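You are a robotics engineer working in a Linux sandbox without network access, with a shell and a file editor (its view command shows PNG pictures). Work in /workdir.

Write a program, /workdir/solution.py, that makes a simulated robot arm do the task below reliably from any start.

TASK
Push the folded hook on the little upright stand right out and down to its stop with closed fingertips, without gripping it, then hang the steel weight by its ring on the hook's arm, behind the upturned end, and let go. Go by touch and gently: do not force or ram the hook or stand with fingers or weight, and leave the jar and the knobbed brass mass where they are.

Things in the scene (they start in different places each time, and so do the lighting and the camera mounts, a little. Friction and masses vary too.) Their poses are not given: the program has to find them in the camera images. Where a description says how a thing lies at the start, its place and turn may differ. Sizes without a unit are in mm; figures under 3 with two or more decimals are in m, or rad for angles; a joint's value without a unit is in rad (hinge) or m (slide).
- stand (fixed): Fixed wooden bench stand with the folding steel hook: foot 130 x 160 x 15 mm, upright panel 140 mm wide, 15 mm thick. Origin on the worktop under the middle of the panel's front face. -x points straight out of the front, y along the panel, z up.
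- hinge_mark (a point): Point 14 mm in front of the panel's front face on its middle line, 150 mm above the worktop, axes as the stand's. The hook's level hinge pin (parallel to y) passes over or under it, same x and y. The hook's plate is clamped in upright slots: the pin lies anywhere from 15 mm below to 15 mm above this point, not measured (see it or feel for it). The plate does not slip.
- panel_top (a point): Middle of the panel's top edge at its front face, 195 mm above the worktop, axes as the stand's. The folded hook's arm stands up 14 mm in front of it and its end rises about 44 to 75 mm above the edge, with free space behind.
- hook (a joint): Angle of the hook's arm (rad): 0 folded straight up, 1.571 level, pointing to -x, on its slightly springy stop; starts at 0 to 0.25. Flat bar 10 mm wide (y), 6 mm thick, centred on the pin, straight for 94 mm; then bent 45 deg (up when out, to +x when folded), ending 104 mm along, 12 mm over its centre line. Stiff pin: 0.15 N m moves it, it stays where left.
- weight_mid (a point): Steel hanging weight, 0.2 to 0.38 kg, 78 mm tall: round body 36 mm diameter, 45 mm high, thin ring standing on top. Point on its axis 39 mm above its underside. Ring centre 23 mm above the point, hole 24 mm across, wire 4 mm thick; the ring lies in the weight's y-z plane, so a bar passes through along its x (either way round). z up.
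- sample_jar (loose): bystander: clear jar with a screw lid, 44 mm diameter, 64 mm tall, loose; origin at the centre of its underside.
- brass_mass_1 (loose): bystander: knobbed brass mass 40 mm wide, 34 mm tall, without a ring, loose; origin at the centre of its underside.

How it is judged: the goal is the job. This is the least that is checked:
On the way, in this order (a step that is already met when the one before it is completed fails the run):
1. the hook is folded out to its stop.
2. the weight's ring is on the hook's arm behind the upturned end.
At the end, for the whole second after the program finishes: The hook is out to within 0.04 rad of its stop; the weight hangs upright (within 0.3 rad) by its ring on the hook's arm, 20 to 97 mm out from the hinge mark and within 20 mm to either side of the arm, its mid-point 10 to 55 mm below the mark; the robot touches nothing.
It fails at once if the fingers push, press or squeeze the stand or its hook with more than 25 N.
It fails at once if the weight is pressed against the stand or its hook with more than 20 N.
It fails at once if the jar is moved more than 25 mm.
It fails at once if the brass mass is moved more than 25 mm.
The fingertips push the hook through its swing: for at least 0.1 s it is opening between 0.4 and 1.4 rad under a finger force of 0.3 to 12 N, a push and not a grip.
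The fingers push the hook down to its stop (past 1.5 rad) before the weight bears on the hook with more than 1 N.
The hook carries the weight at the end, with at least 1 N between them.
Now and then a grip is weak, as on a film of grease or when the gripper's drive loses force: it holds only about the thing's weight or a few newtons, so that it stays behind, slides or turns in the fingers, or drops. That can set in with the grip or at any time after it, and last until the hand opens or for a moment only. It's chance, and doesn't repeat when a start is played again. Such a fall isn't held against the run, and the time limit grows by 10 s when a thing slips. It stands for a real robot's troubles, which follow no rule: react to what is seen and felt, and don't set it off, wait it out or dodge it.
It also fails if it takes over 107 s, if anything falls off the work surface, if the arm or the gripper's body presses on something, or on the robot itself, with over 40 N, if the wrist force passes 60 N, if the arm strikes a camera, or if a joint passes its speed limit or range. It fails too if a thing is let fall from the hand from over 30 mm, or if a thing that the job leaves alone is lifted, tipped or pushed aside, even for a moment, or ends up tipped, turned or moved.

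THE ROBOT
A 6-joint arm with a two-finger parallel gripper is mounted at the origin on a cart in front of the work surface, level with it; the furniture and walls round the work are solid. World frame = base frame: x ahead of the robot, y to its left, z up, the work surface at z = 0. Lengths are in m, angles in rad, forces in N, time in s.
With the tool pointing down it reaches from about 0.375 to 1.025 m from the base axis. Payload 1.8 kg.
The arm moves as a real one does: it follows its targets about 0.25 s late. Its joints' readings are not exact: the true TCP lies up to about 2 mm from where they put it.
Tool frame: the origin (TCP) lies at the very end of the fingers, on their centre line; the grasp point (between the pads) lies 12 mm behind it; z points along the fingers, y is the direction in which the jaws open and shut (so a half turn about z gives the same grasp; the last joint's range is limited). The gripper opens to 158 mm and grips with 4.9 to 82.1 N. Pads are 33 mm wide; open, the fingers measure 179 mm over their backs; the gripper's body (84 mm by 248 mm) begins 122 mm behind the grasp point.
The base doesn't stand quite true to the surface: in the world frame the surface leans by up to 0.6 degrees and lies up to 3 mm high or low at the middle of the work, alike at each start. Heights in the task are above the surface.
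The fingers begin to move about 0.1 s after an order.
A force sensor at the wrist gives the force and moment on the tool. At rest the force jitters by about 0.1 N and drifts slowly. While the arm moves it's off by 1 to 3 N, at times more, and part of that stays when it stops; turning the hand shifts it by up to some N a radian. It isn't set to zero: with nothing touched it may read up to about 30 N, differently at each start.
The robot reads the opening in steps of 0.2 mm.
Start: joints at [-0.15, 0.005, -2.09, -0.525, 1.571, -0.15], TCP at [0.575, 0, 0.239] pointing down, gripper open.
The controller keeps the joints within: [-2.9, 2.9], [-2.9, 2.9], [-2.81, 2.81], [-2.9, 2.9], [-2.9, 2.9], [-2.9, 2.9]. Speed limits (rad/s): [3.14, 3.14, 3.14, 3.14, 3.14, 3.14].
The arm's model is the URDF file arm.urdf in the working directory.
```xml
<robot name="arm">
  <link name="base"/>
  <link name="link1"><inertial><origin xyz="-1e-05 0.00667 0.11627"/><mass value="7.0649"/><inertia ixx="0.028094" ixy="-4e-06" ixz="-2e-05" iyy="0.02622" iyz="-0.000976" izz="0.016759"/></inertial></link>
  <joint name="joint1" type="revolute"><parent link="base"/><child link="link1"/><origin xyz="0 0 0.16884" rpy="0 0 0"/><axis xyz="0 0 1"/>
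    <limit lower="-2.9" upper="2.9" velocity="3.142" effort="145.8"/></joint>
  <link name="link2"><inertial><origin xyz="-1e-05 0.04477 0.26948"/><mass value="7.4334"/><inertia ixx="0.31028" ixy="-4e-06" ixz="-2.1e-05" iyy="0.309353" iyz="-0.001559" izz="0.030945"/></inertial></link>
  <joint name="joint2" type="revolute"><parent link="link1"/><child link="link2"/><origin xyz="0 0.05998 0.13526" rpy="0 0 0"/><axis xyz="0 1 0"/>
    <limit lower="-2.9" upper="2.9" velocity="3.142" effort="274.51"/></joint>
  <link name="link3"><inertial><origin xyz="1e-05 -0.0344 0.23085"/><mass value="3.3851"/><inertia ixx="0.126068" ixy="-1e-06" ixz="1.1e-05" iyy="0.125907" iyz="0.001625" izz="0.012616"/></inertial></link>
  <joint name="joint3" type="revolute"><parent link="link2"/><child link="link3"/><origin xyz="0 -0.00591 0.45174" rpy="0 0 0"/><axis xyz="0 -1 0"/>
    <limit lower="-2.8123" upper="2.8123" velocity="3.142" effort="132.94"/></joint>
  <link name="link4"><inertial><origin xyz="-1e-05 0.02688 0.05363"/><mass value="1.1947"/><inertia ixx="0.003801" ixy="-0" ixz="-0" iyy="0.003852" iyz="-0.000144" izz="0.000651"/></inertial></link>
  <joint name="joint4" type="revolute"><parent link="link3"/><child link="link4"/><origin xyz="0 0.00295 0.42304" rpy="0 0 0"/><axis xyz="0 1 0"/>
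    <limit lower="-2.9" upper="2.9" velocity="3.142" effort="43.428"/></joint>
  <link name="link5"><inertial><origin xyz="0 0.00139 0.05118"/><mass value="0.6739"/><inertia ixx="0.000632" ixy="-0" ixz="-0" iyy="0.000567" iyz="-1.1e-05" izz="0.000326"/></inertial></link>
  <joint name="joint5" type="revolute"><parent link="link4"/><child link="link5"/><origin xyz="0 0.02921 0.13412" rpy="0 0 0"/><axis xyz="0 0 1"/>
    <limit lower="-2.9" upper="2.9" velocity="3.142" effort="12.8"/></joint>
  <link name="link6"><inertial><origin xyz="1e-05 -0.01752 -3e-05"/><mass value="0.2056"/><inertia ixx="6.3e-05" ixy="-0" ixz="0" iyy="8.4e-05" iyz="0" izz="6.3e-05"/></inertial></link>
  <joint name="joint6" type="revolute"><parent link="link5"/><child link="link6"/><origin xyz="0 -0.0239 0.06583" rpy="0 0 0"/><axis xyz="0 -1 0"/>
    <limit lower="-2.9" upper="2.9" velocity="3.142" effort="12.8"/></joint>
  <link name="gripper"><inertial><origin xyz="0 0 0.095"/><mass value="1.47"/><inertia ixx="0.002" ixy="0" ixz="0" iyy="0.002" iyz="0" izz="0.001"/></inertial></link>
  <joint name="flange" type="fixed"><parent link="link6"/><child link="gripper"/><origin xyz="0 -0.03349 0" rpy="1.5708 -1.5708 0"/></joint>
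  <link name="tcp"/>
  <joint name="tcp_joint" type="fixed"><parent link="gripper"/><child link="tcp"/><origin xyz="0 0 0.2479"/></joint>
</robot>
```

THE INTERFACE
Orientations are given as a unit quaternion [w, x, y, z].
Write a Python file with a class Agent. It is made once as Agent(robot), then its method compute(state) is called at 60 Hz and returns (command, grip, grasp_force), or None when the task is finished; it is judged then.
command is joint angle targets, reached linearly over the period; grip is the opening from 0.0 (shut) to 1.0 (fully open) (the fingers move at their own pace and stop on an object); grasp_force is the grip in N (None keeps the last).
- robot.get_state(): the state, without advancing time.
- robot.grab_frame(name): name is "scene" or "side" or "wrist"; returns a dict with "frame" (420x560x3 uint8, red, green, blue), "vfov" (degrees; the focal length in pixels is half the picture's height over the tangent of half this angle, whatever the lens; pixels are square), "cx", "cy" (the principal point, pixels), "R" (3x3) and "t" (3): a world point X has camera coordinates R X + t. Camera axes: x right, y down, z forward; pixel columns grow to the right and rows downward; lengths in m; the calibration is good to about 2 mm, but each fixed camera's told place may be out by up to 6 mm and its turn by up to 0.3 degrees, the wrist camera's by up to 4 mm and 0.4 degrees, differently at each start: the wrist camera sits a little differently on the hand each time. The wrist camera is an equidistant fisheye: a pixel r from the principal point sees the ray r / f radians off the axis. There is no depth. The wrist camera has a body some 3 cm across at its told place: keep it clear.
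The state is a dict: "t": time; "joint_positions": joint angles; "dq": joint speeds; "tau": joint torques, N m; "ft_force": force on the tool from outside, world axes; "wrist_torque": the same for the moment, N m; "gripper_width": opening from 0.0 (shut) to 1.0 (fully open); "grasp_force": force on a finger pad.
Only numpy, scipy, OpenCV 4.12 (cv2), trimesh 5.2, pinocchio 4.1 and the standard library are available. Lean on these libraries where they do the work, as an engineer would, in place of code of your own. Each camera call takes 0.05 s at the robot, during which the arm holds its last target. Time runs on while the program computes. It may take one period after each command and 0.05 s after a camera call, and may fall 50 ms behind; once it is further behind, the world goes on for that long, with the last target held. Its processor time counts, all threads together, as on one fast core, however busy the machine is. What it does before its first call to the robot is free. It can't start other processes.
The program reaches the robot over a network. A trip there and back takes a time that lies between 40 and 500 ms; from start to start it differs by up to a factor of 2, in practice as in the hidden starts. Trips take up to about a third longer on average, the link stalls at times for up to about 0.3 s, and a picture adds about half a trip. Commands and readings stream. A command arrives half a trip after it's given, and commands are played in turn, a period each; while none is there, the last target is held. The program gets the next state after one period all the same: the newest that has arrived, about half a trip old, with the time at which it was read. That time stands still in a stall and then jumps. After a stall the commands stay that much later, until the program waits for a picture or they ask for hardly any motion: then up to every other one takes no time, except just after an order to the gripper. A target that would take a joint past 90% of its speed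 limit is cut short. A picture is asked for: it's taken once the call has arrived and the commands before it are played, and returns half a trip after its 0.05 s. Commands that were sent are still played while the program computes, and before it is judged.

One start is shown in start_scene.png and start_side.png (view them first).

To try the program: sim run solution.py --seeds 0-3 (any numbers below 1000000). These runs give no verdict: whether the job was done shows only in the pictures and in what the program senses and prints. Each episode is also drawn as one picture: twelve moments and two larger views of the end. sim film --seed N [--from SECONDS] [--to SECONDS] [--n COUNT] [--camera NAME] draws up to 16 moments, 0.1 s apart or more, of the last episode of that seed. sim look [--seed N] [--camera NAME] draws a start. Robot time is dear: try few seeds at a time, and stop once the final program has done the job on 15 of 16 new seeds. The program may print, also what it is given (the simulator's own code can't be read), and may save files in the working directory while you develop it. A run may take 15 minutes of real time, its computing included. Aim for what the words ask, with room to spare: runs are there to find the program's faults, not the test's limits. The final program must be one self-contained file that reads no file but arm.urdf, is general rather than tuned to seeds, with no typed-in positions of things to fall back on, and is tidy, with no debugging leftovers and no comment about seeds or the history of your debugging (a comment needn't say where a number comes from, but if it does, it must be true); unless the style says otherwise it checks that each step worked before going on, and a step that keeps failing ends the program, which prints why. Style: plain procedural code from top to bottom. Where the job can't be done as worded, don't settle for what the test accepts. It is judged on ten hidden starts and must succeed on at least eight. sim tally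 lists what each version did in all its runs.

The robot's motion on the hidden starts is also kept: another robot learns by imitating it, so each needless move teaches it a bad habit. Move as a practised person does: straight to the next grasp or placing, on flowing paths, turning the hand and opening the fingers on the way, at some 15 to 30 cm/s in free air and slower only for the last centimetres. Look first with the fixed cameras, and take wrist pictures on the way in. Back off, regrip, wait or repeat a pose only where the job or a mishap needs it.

```bash
cd /workdir; ls -la; sim --help; cat arm.urdf | head -5; nproc
```

View /workdir/start_scene.png

View /workdir/start_side.png

```text
total 692
drwxr-xr-x  3 agent agent   4096 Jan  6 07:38 .
drwxr-xr-x 23 root  root    4096 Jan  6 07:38 ..
-rw-r--r--  1 agent agent   3046 Jan  1  1970 arm.urdf
drwxr-xr-x  2 agent agent   4096 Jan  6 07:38 pics
-rw-r--r--  1 agent agent 366212 Jan  1  1970 start_scene.png
-rw-r--r--  1 agent agent 323476 Jan  1  1970 start_side.png
usage: sim [-h] {run,look,film,tally} ...

positional arguments:
  {run,look,film,tally}

options:
  -h, --help            show this help message and exit
<robot name="arm">
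  <link name="base"/>
  <link name="link1"><inertial><origin xyz="-1e-05 0.00667 0.11627"/><mass value="7.0649"/><inertia ixx="0.028094" ixy="-4e-06" ixz="-2e-05" iyy="0.02622" iyz="-0.000976" izz="0.016759"/></inertial></link>
  <joint name="joint1" type="revolute"><parent link="base"/><child link="link1"/><origin xyz="0 0 0.16884" rpy="0 0 0"/><axis xyz="0 0 1"/>
    <limit lower="-2.9" upper="2.9" velocity="3.142" effort="145.8"/></joint>
4
```

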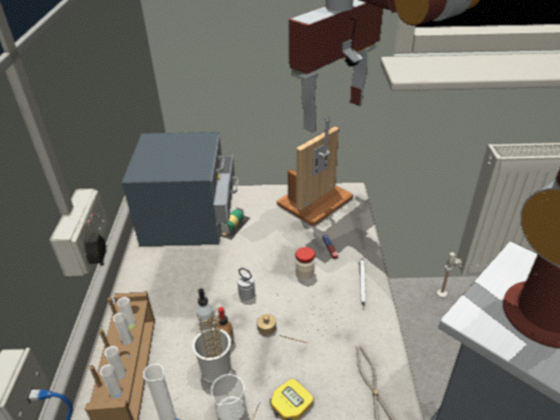

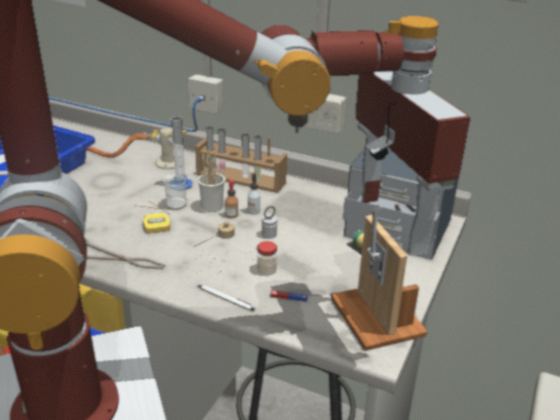

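```bash
cd /workdir; for c in run look film tally; do sim $c --help; done; ls pics; for s in 1 2 3 4 5 6; do sim look --seed $s; done; ls pics
```

```text
usage: sim run [-h] [--seeds SEEDS] [--film] program

positional arguments:
  program

options:
  -h, --help     show this help message and exit
  --seeds SEEDS
  --film
usage: sim look [-h] [--seed SEED] [--camera CAMERA]

options:
  -h, --help       show this help message and exit
  --seed SEED
  --camera CAMERA
usage: sim film [-h] [--seed SEED] [--from START] [--to STOP] [--n N]
                [--camera CAMERA]

options:
  -h, --help       show this help message and exit
  --seed SEED
  --from START
  --to STOP
  --n N
  --camera CAMERA
usage: sim tally [-h] [program]

positional arguments:
  program

options:
  -h, --help  show this help message and exit
picture: /workdir/pics/look_1.png
picture: /workdir/pics/look_2.png
picture: /workdir/pics/look_3.png
picture: /workdir/pics/look_4.png
picture: /workdir/pics/look_5.png
picture: /workdir/pics/look_6.png
look_1.png
look_2.png
look_3.png
look_4.png
look_5.png
look_6.png
```

View /workdir/pics/look_1.png

View /workdir/pics/look_2.png

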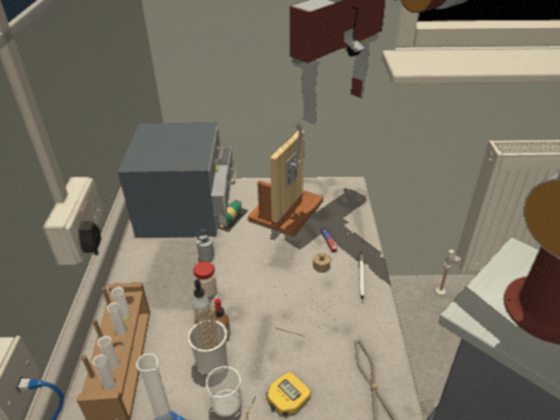

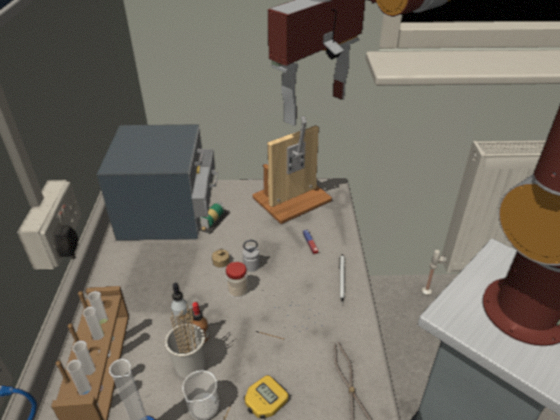

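```bash
cd /workdir; mkdir -p d; cat > cap.py <<'E'
import numpy as np, pickle, time, os, glob
class Agent:
    def __init__(s, robot):
        s.r=robot
    def compute(s, st):
        out={'st':st}
        for n in ('scene','side','wrist'):
            out[n]=s.r.grab_frame(n); print(n, s.r.get_state()['t'])
        k=len(glob.glob('d/cap_*.pkl'))
        pickle.dump(out,open('d/cap_%d_%d.pkl'%(k,os.getpid()),'wb'))
        print(k,st)
        for n in ('scene','side','wrist'):
            f=out[n]; print(n,f['vfov'],f['cx'],f['cy'],-np.array(f['R']).T@f['t'],np.round(f['R'],3).tolist(), f.keys())
        return None
E
time sim run cap.py --seeds 0-3; ls d pics
```

```text
seed 0: ran (2.75 s)
  peaks (forces smoothed over 0.04 s; joint_speed as a share of its limit): {'wrist_N': 0.13, 'joint_speed': 0.0}
  printed:
    scene 0.3333
    side 0.8417
    wrist 1.3167
    3 {'t': 0.0, 'joint_positions': array([-0.15045562,  0.00551283, -2.09048233, -0.51832374,  1.57085558,
           -0.15052921]), 'dq': array([-0.00208398, -0.00063569, -0.0001943 , -0.00107431, -0.00533205,
            0.00011044]), 'tau': array([-5.86322013e-02, -3.77708589e+01,  3.11322468e+01, -5.55113901e+00,
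           -1.34610353e-02,  1.41773707e-02]), 'ft_force': array([  8.19650251,  15.73702884, -26.35846038]), 'wrist_torque': array([ 0.29546583, -0.21792929, -0.03727601]), 'grasp_force': 0.0, 'gripper_width': 0.9993222700785407}
    scene 45.90003562999252 287.9321649401348 211.48355359119532 [-0.08061783  0.80344829  0.76903447] [[-0.755, -0.656, -0.013], [-0.408, 0.486, -0.773], [0.513, -0.578, -0.634]] dict_keys(['frame', 'vfov', 'cx', 'cy', 'R', 't'])
    side 35.65961183596606 279.94641722201897 206.65124978489075 [ 0.03800349 -0.8027197   0.83092939] [[0.92, -0.392, -0.03], [-0.232, -0.481, -0.845], [0.317, 0.785, -0.533]] dict_keys(['frame', 'vfov', 'cx', 'cy', 'R', 't'])
    wrist 65.70646984690485 277.74729298716136 207.9506903540588 [ 0.65491611 -0.00857652  0.46539656] [[-0.0, -1.0, -0.001], [-0.971, -0.0, 0.24], [-0.24, 0.001, -0.971]] dict_keys(['frame', 'vfov', 'cx', 'cy', 'R', 't'])
seed 1: ran (2.78 s)
  peaks (forces smoothed over 0.04 s; joint_speed as a share of its limit): {'wrist_N': 0.13, 'joint_speed': 0.0}
  printed:
    scene 0.325
    side 0.8583
    wrist 1.3
    2 {'t': 0.0, 'joint_positions': array([-0.15044215,  0.00552517, -2.09050111, -0.51833714,  1.57085939,
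           -0.1504936 ]), 'dq': array([-2.99847332e-03,  8.95728671e-06,  7.46262061e-07, -5.78963526e-04,
           -2.78731143e-03,  1.26431529e-03]), 'tau': array([-5.09161725e-02, -3.78175177e+01,  3.11498575e+01, -5.54585485e+00,
            2.58581300e-02,  3.30795309e-02]), 'ft_force': array([  2.33890448, -15.01443931,  -6.79720574]), 'wrist_torque': array([-0.03687199,  0.10200979, -0.2243728 ]), 'grasp_force': 0.0, 'gripper_width': 0.9993222700785407}
    scene 45.90003562999252 287.9321649401348 211.48355359119532 [-0.06441969  0.82183256  0.77153846] [[-0.721, -0.693, 0.003], [-0.441, 0.456, -0.773], [0.534, -0.558, -0.635]] dict_keys(['frame', 'vfov', 'cx', 'cy', 'R', 't'])
    side 35.65961183596606 279.94641722201897 206.65124978489075 [ 0.05582731 -0.79773311  0.85394802] [[0.926, -0.377, -0.019], [-0.226, -0.514, -0.827], [0.303, 0.77, -0.561]] dict_keys(['frame', 'vfov', 'cx', 'cy', 'R', 't'])
    wrist 65.70646984690485 277.74729298716136 207.9506903540588 [ 0.65491578 -0.00857761  0.46539914] [[-0.0, -1.0, -0.001], [-0.971, -0.0, 0.24], [-0.24, 0.001, -0.971]] dict_keys(['frame', 'vfov', 'cx', 'cy', 'R', 't'])
seed 2: ran (2.46 s)
  peaks (forces smoothed over 0.04 s; joint_speed as a share of its limit): {'wrist_N': 0.13, 'joint_speed': 0.0}
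  printed:
    scene 0.2833
    side 0.6667
    wrist 1.05
    0 {'t': 0.0, 'joint_positions': array([-0.15042403,  0.00552563, -2.09049245, -0.51832499,  1.57084474,
           -0.1504828 ]), 'dq': array([-3.16338475e-03, -8.16700129e-04,  1.97096747e-03, -4.67902100e-05,
           -3.42808854e-03, -8.61949342e-04]), 'tau': array([-5.85043772e-02, -3.78488823e+01,  3.11308563e+01, -5.55184835e+00,
           -1.02324044e-02, -2.56860830e-02]), 'ft_force': array([ -0.61298015,  -5.71167621, -22.62327733]), 'wrist_torque': array([ 3.90731984e-01, -3.73682414e-02,  1.69274004e-04]), 'grasp_force': 0.0, 'gripper_width': 0.9993222700785407}
    scene 45.90003562999252 287.9321649401348 211.48355359119532 [-0.08519274  0.80314645  0.77767485] [[-0.73, -0.683, 0.008], [-0.441, 0.462, -0.77], [0.522, -0.566, -0.638]] dict_keys(['frame', 'vfov', 'cx', 'cy', 'R', 't'])
    side 35.65961183596606 279.94641722201897 206.65124978489075 [ 0.06085476 -0.80278469  0.84898119] [[0.926, -0.377, -0.025], [-0.219, -0.48, -0.849], [0.308, 0.792, -0.527]] dict_keys(['frame', 'vfov', 'cx', 'cy', 'R', 't'])
    wrist 65.70646984690485 277.74729298716136 207.9506903540588 [ 0.65491417 -0.0085761   0.46539994] [[-0.0, -1.0, -0.001], [-0.971, -0.0, 0.24], [-0.24, 0.001, -0.971]] dict_keys(['frame', 'vfov', 'cx', 'cy', 'R', 't'])
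seed 3: ran (2.53 s)
  peaks (forces smoothed over 0.04 s; joint_speed as a share of its limit): {'wrist_N': 0.13, 'joint_speed': 0.0}
  printed:
    scene 0.275
    side 0.675
    wrist 1.1167
    1 {'t': 0.0, 'joint_positions': array([-0.15043709,  0.00552321, -2.09050589, -0.51832652,  1.57087751,
           -0.1505007 ]), 'dq': array([-0.00338117,  0.00043658,  0.00127474,  0.00021645, -0.00449063,
           -0.0005514 ]), 'tau': array([-8.82851084e-02, -3.79015778e+01,  3.11228402e+01, -5.51192914e+00,
            6.55823689e-03, -5.15797573e-03]), 'ft_force': array([ 7.43157399e+00, -7.30098346e-03,  7.38120104e-01]), 'wrist_torque': array([-0.00854807, -0.10022656,  0.01864818]), 'grasp_force': 0.0, 'gripper_width': 0.9993222700785407}
    scene 45.90003562999252 287.9321649401348 211.48355359119532 [-0.07559571  0.81482167  0.78184132] [[-0.715, -0.699, 0.026], [-0.459, 0.441, -0.771], [0.528, -0.563, -0.636]] dict_keys(['frame', 'vfov', 'cx', 'cy', 'R', 't'])
    side 35.65961183596606 279.94641722201897 206.65124978489075 [ 0.0377741  -0.80524073  0.8459182 ] [[0.929, -0.369, 0.016], [-0.187, -0.508, -0.841], [0.318, 0.778, -0.541]] dict_keys(['frame', 'vfov', 'cx', 'cy', 'R', 't'])
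    wrist 65.70646984690485 277.74729298716136 207.9506903540588 [ 0.65491489 -0.00857905  0.46539782] [[-0.0, -1.0, -0.001], [-0.971, -0.0, 0.24], [-0.24, 0.001, -0.971]] dict_keys(['frame', 'vfov', 'cx', 'cy', 'R', 't'])
4 run
d:
cap_0_984.pkl
cap_1_987.pkl
cap_2_983.pkl
cap_3_986.pkl

pics:
look_1.png
look_2.png
look_3.png
look_4.png
look_5.png
look_6.png

real	0m4.696s
user	0m0.021s
sys	0m0.007s
```

```bash
cd /workdir; mv d/cap_3_* d/s0.pkl; mv d/cap_2_* d/s1.pkl; mv d/cap_0_* d/s2.pkl; mv d/cap_1_* d/s3.pkl; python3 -c "
import pickle,cv2,numpy as np
rows=[]
for i in range(4):
    o=pickle.load(open(f'd/s{i}.pkl','rb'))
    rows.append(np.hstack([o[n]['frame'] for n in ('scene','side','wrist')]))
cv2.imwrite('v.png',np.vstack(rows)[...,::-1])
"; python3 -c "import matplotlib; print(matplotlib.__version__)"
```

View /workdir/v.png

```text
Traceback (most recent call last):
  File "<string>", line 1, in <module>
    import matplotlib; print(matplotlib.__version__)
    ^^^^^^^^^^^^^^^^^
ModuleNotFoundError: No module named 'matplotlib'
```

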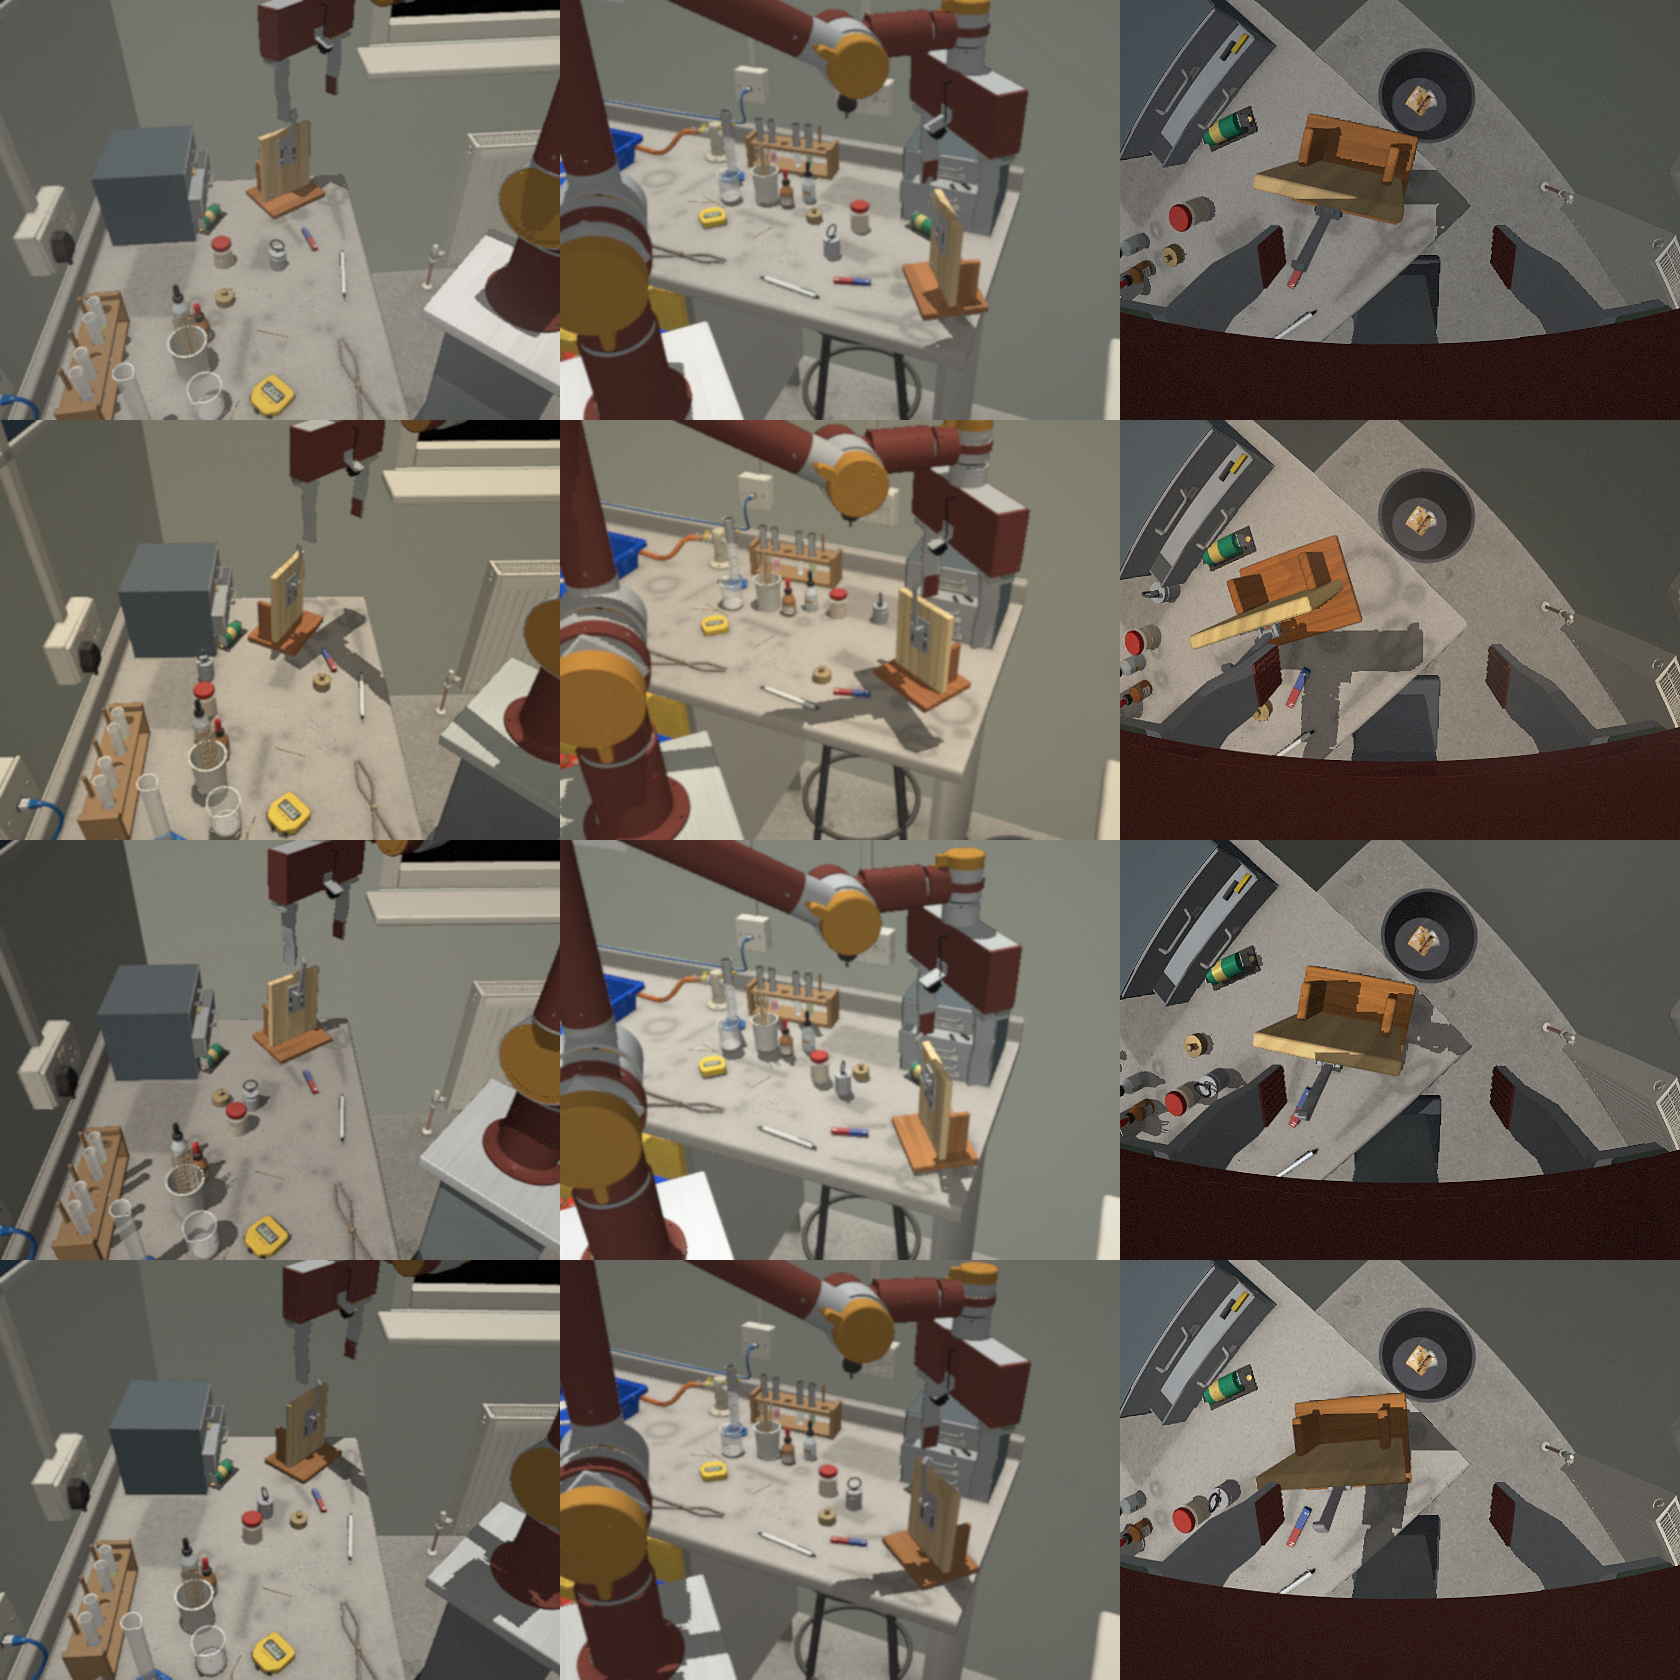

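```bash
cd /workdir; python3 -c "
import pickle,cv2,numpy as np
rows=[]
for i in range(4):
    o=pickle.load(open(f'd/s{i}.pkl','rb'))
    a=cv2.resize(o['scene']['frame'][110:320,170:370],None,fx=3,fy=3,interpolation=cv2.INTER_CUBIC)
    b=cv2.resize(o['side']['frame'][130:340,230:430],None,fx=3,fy=3,interpolation=cv2.INTER_CUBIC)
    c=cv2.resize(o['wrist']['frame'][100:310,0:320],None,fx=3,fy=3,interpolation=cv2.INTER_CUBIC)
    rows.append(np.hstack([a,b,c]))
cv2.imwrite('v.png',np.vstack(rows[:2])[...,::-1]);cv2.imwrite('v2.png',np.vstack(rows[2:])[...,::-1])
"
```

View /workdir/v.png

View /workdir/v2.png

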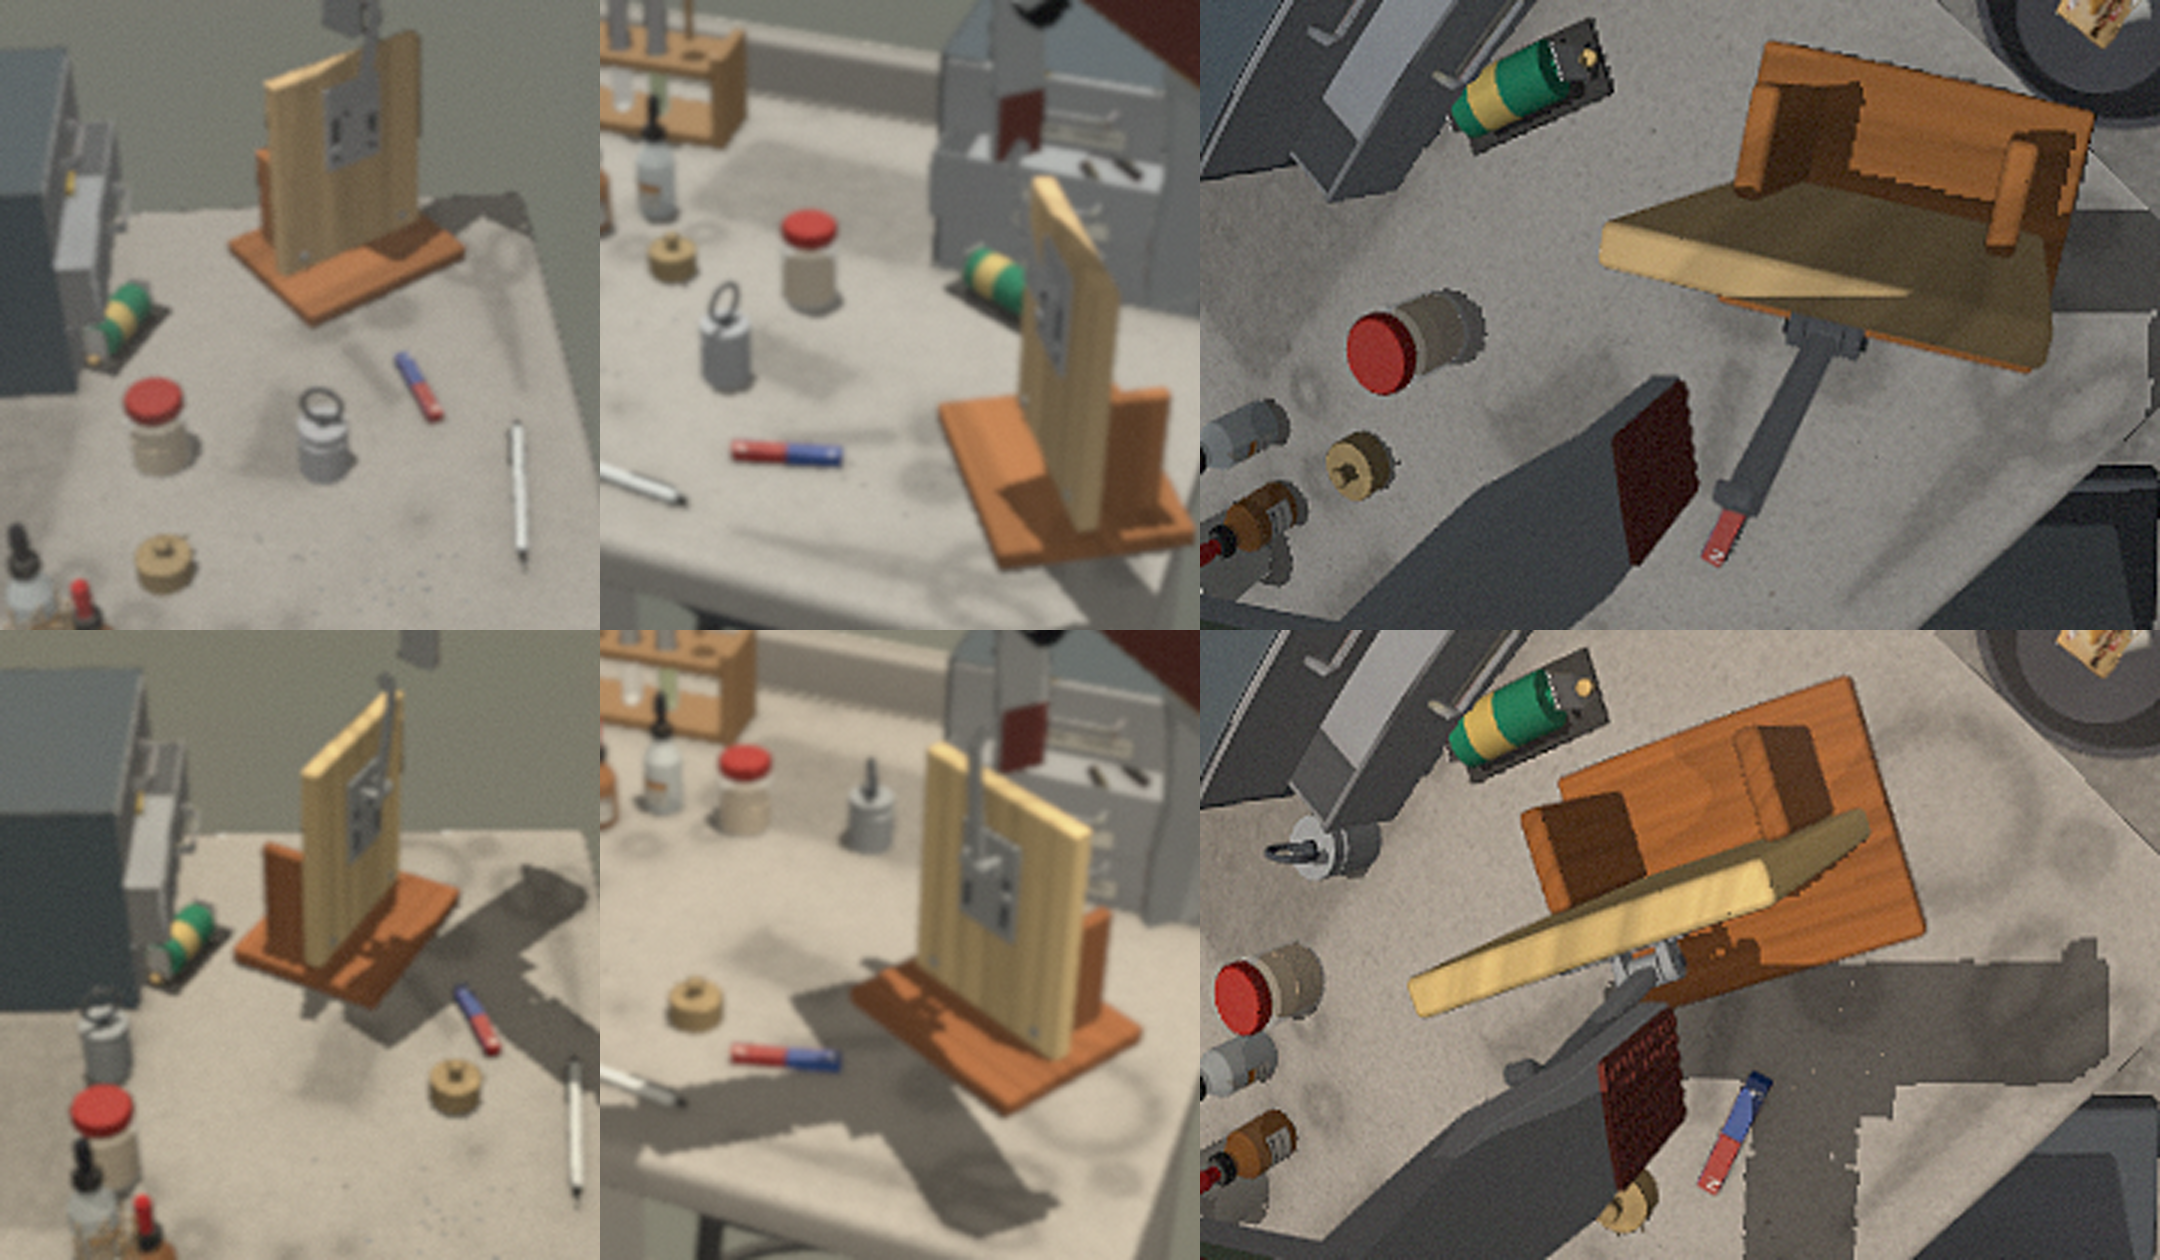

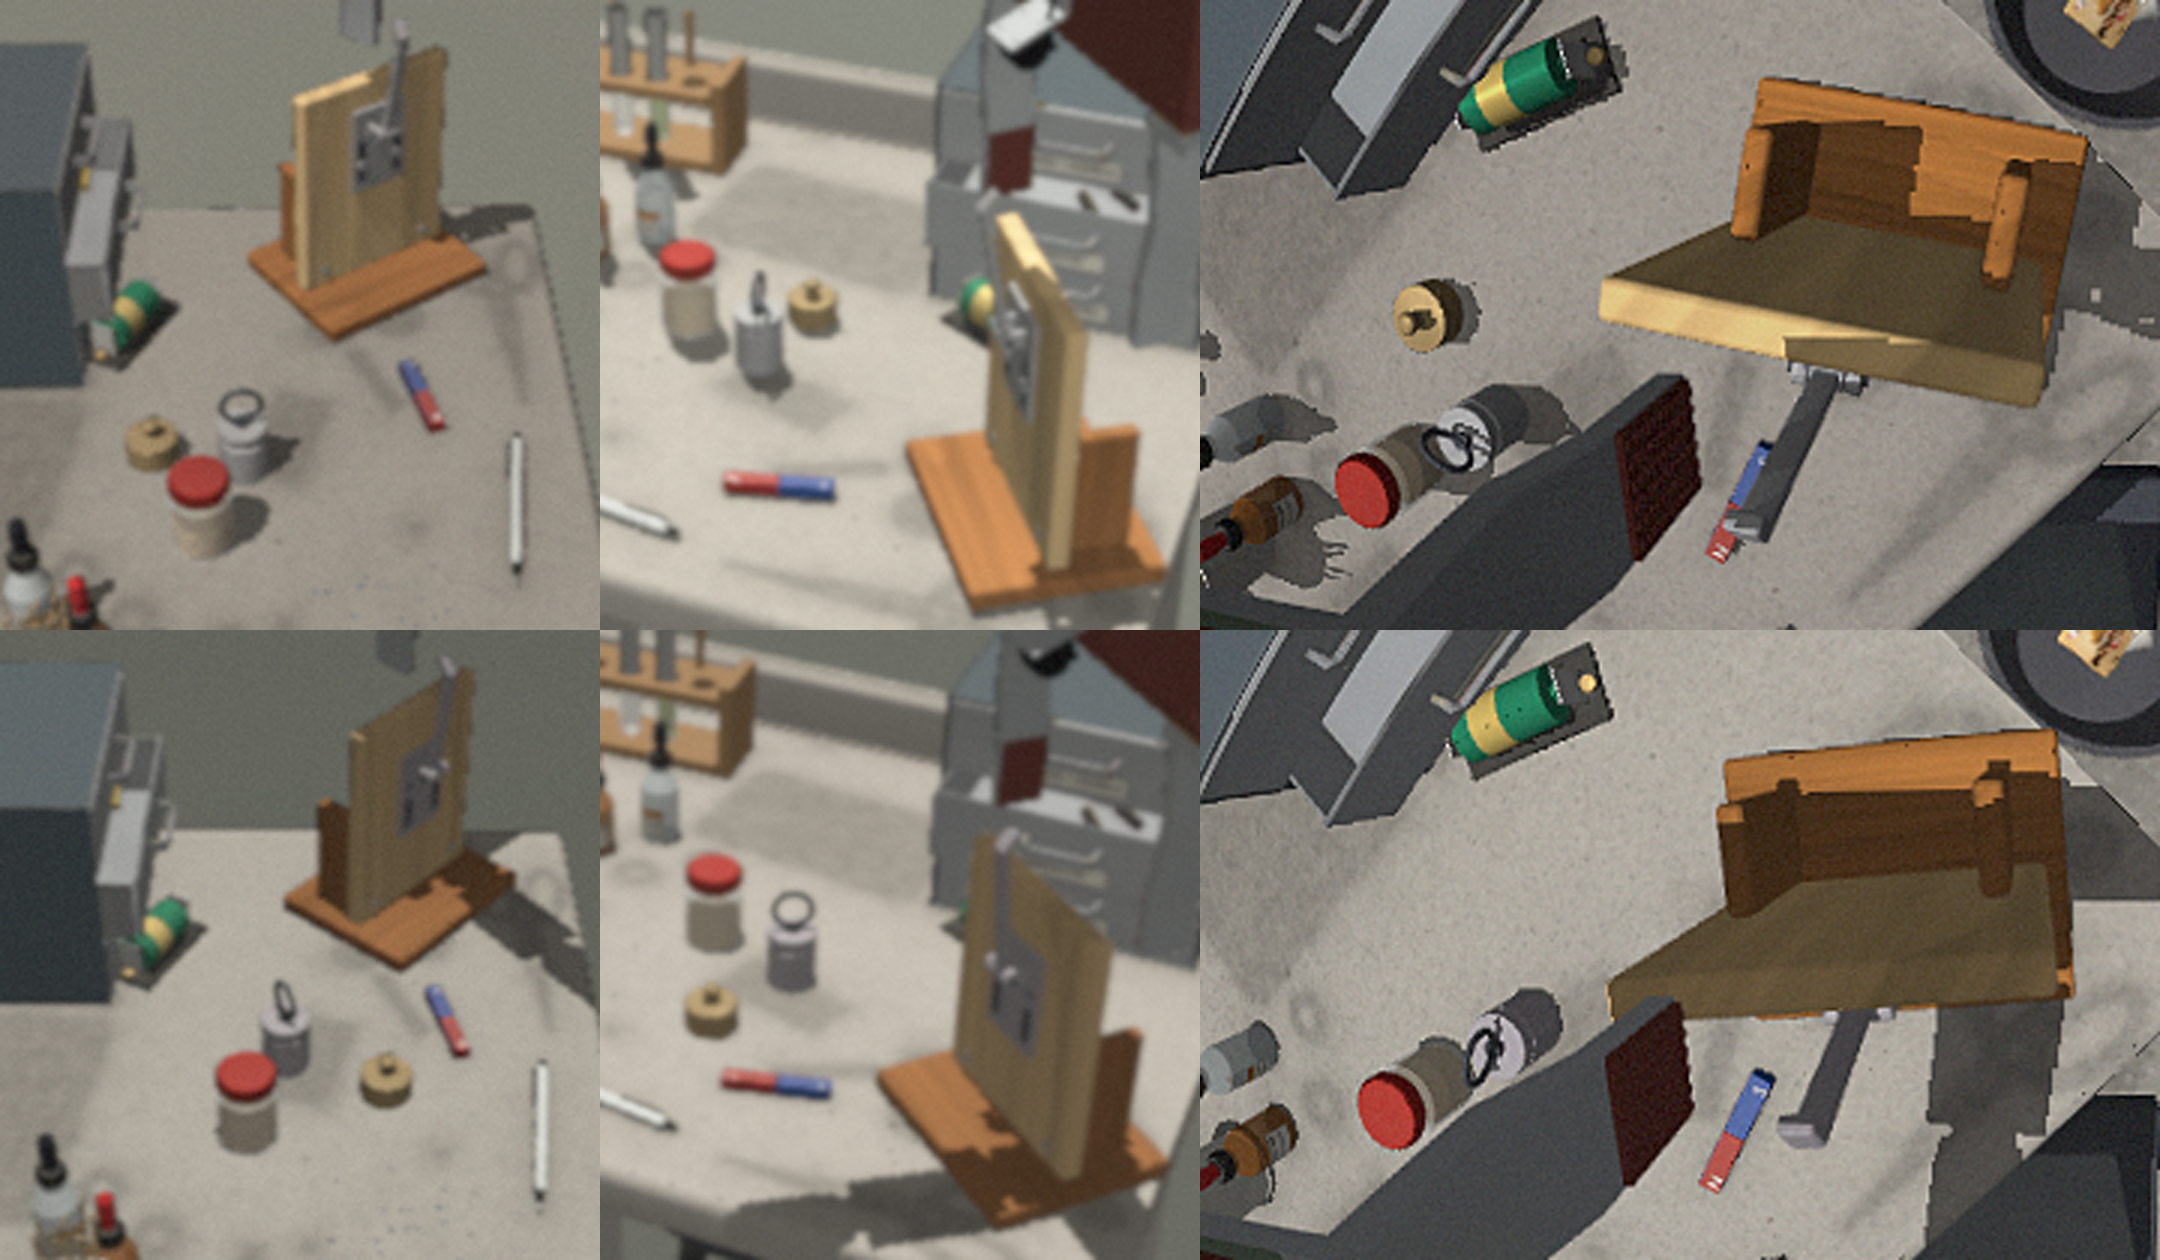

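```bash
cd /workdir; cat > cap.py <<'E'
import numpy as np, pickle, time, os, glob
class Agent:
    def __init__(s, robot):
        s.r=robot
    def compute(s, st):
        out={'st':st}
        for n in ('scene','side','wrist'):
            out[n]=s.r.grab_frame(n)
        name='d/cap_%d.pkl'%int(abs(st['ft_force'][0])*1e6)
        pickle.dump(out,open(name,'wb'))
        print(name)
        return None
E
sim run cap.py --seeds 4-15 | awk '/^seed/{s=$2; sub(":","",s)} /d\/cap/{print "mv",$1,"d/s" s ".pkl"}' | sh; ls d
cat > u.py <<'E'
import numpy as np,pickle,cv2
def load(i): return pickle.load(open(f'd/s{i}.pkl','rb'))
def ray(fr,uv,fish):
    f=210/np.tan(np.radians(fr['vfov'])/2); d=(np.array(uv,float)-[fr['cx'],fr['cy']])/f
    if fish:
        r=np.hypot(*d); v=np.r_[d/r*np.sin(r),np.cos(r)]
    else: v=np.r_[d,1]; v/=np.linalg.norm(v)
    R=np.array(fr['R']); return -R.T@fr['t'],R.T@v
def atz(fr,uv,z,fish=False):
    o,d=ray(fr,uv,fish); return o+d*(z-o[2])/d[2]
def tri(rays):
    A=sum(np.eye(3)-np.outer(d,d) for o,d in rays); b=sum((np.eye(3)-np.outer(d,d))@o for o,d in rays)
    return np.linalg.solve(A,b)
E
python3 -c "
from u import *
rows=[]
for i in range(4,16):
    o=load(i)
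    rows.append(np.hstack([o['scene']['frame'][100:350,150:390],o['side']['frame'][110:360,210:450],o['wrist']['frame'][80:330,0:330]]))
cv2.imwrite('v.png',np.hstack([np.vstack(rows[:6]),np.vstack(rows[6:])])[...,::-1])
"
```

View /workdir/v.png

```text
s0.pkl
s1.pkl
s10.pkl
s11.pkl
s12.pkl
s13.pkl
s14.pkl
s15.pkl
s2.pkl
s3.pkl
s4.pkl
s5.pkl
s6.pkl
s7.pkl
s8.pkl
s9.pkl
```

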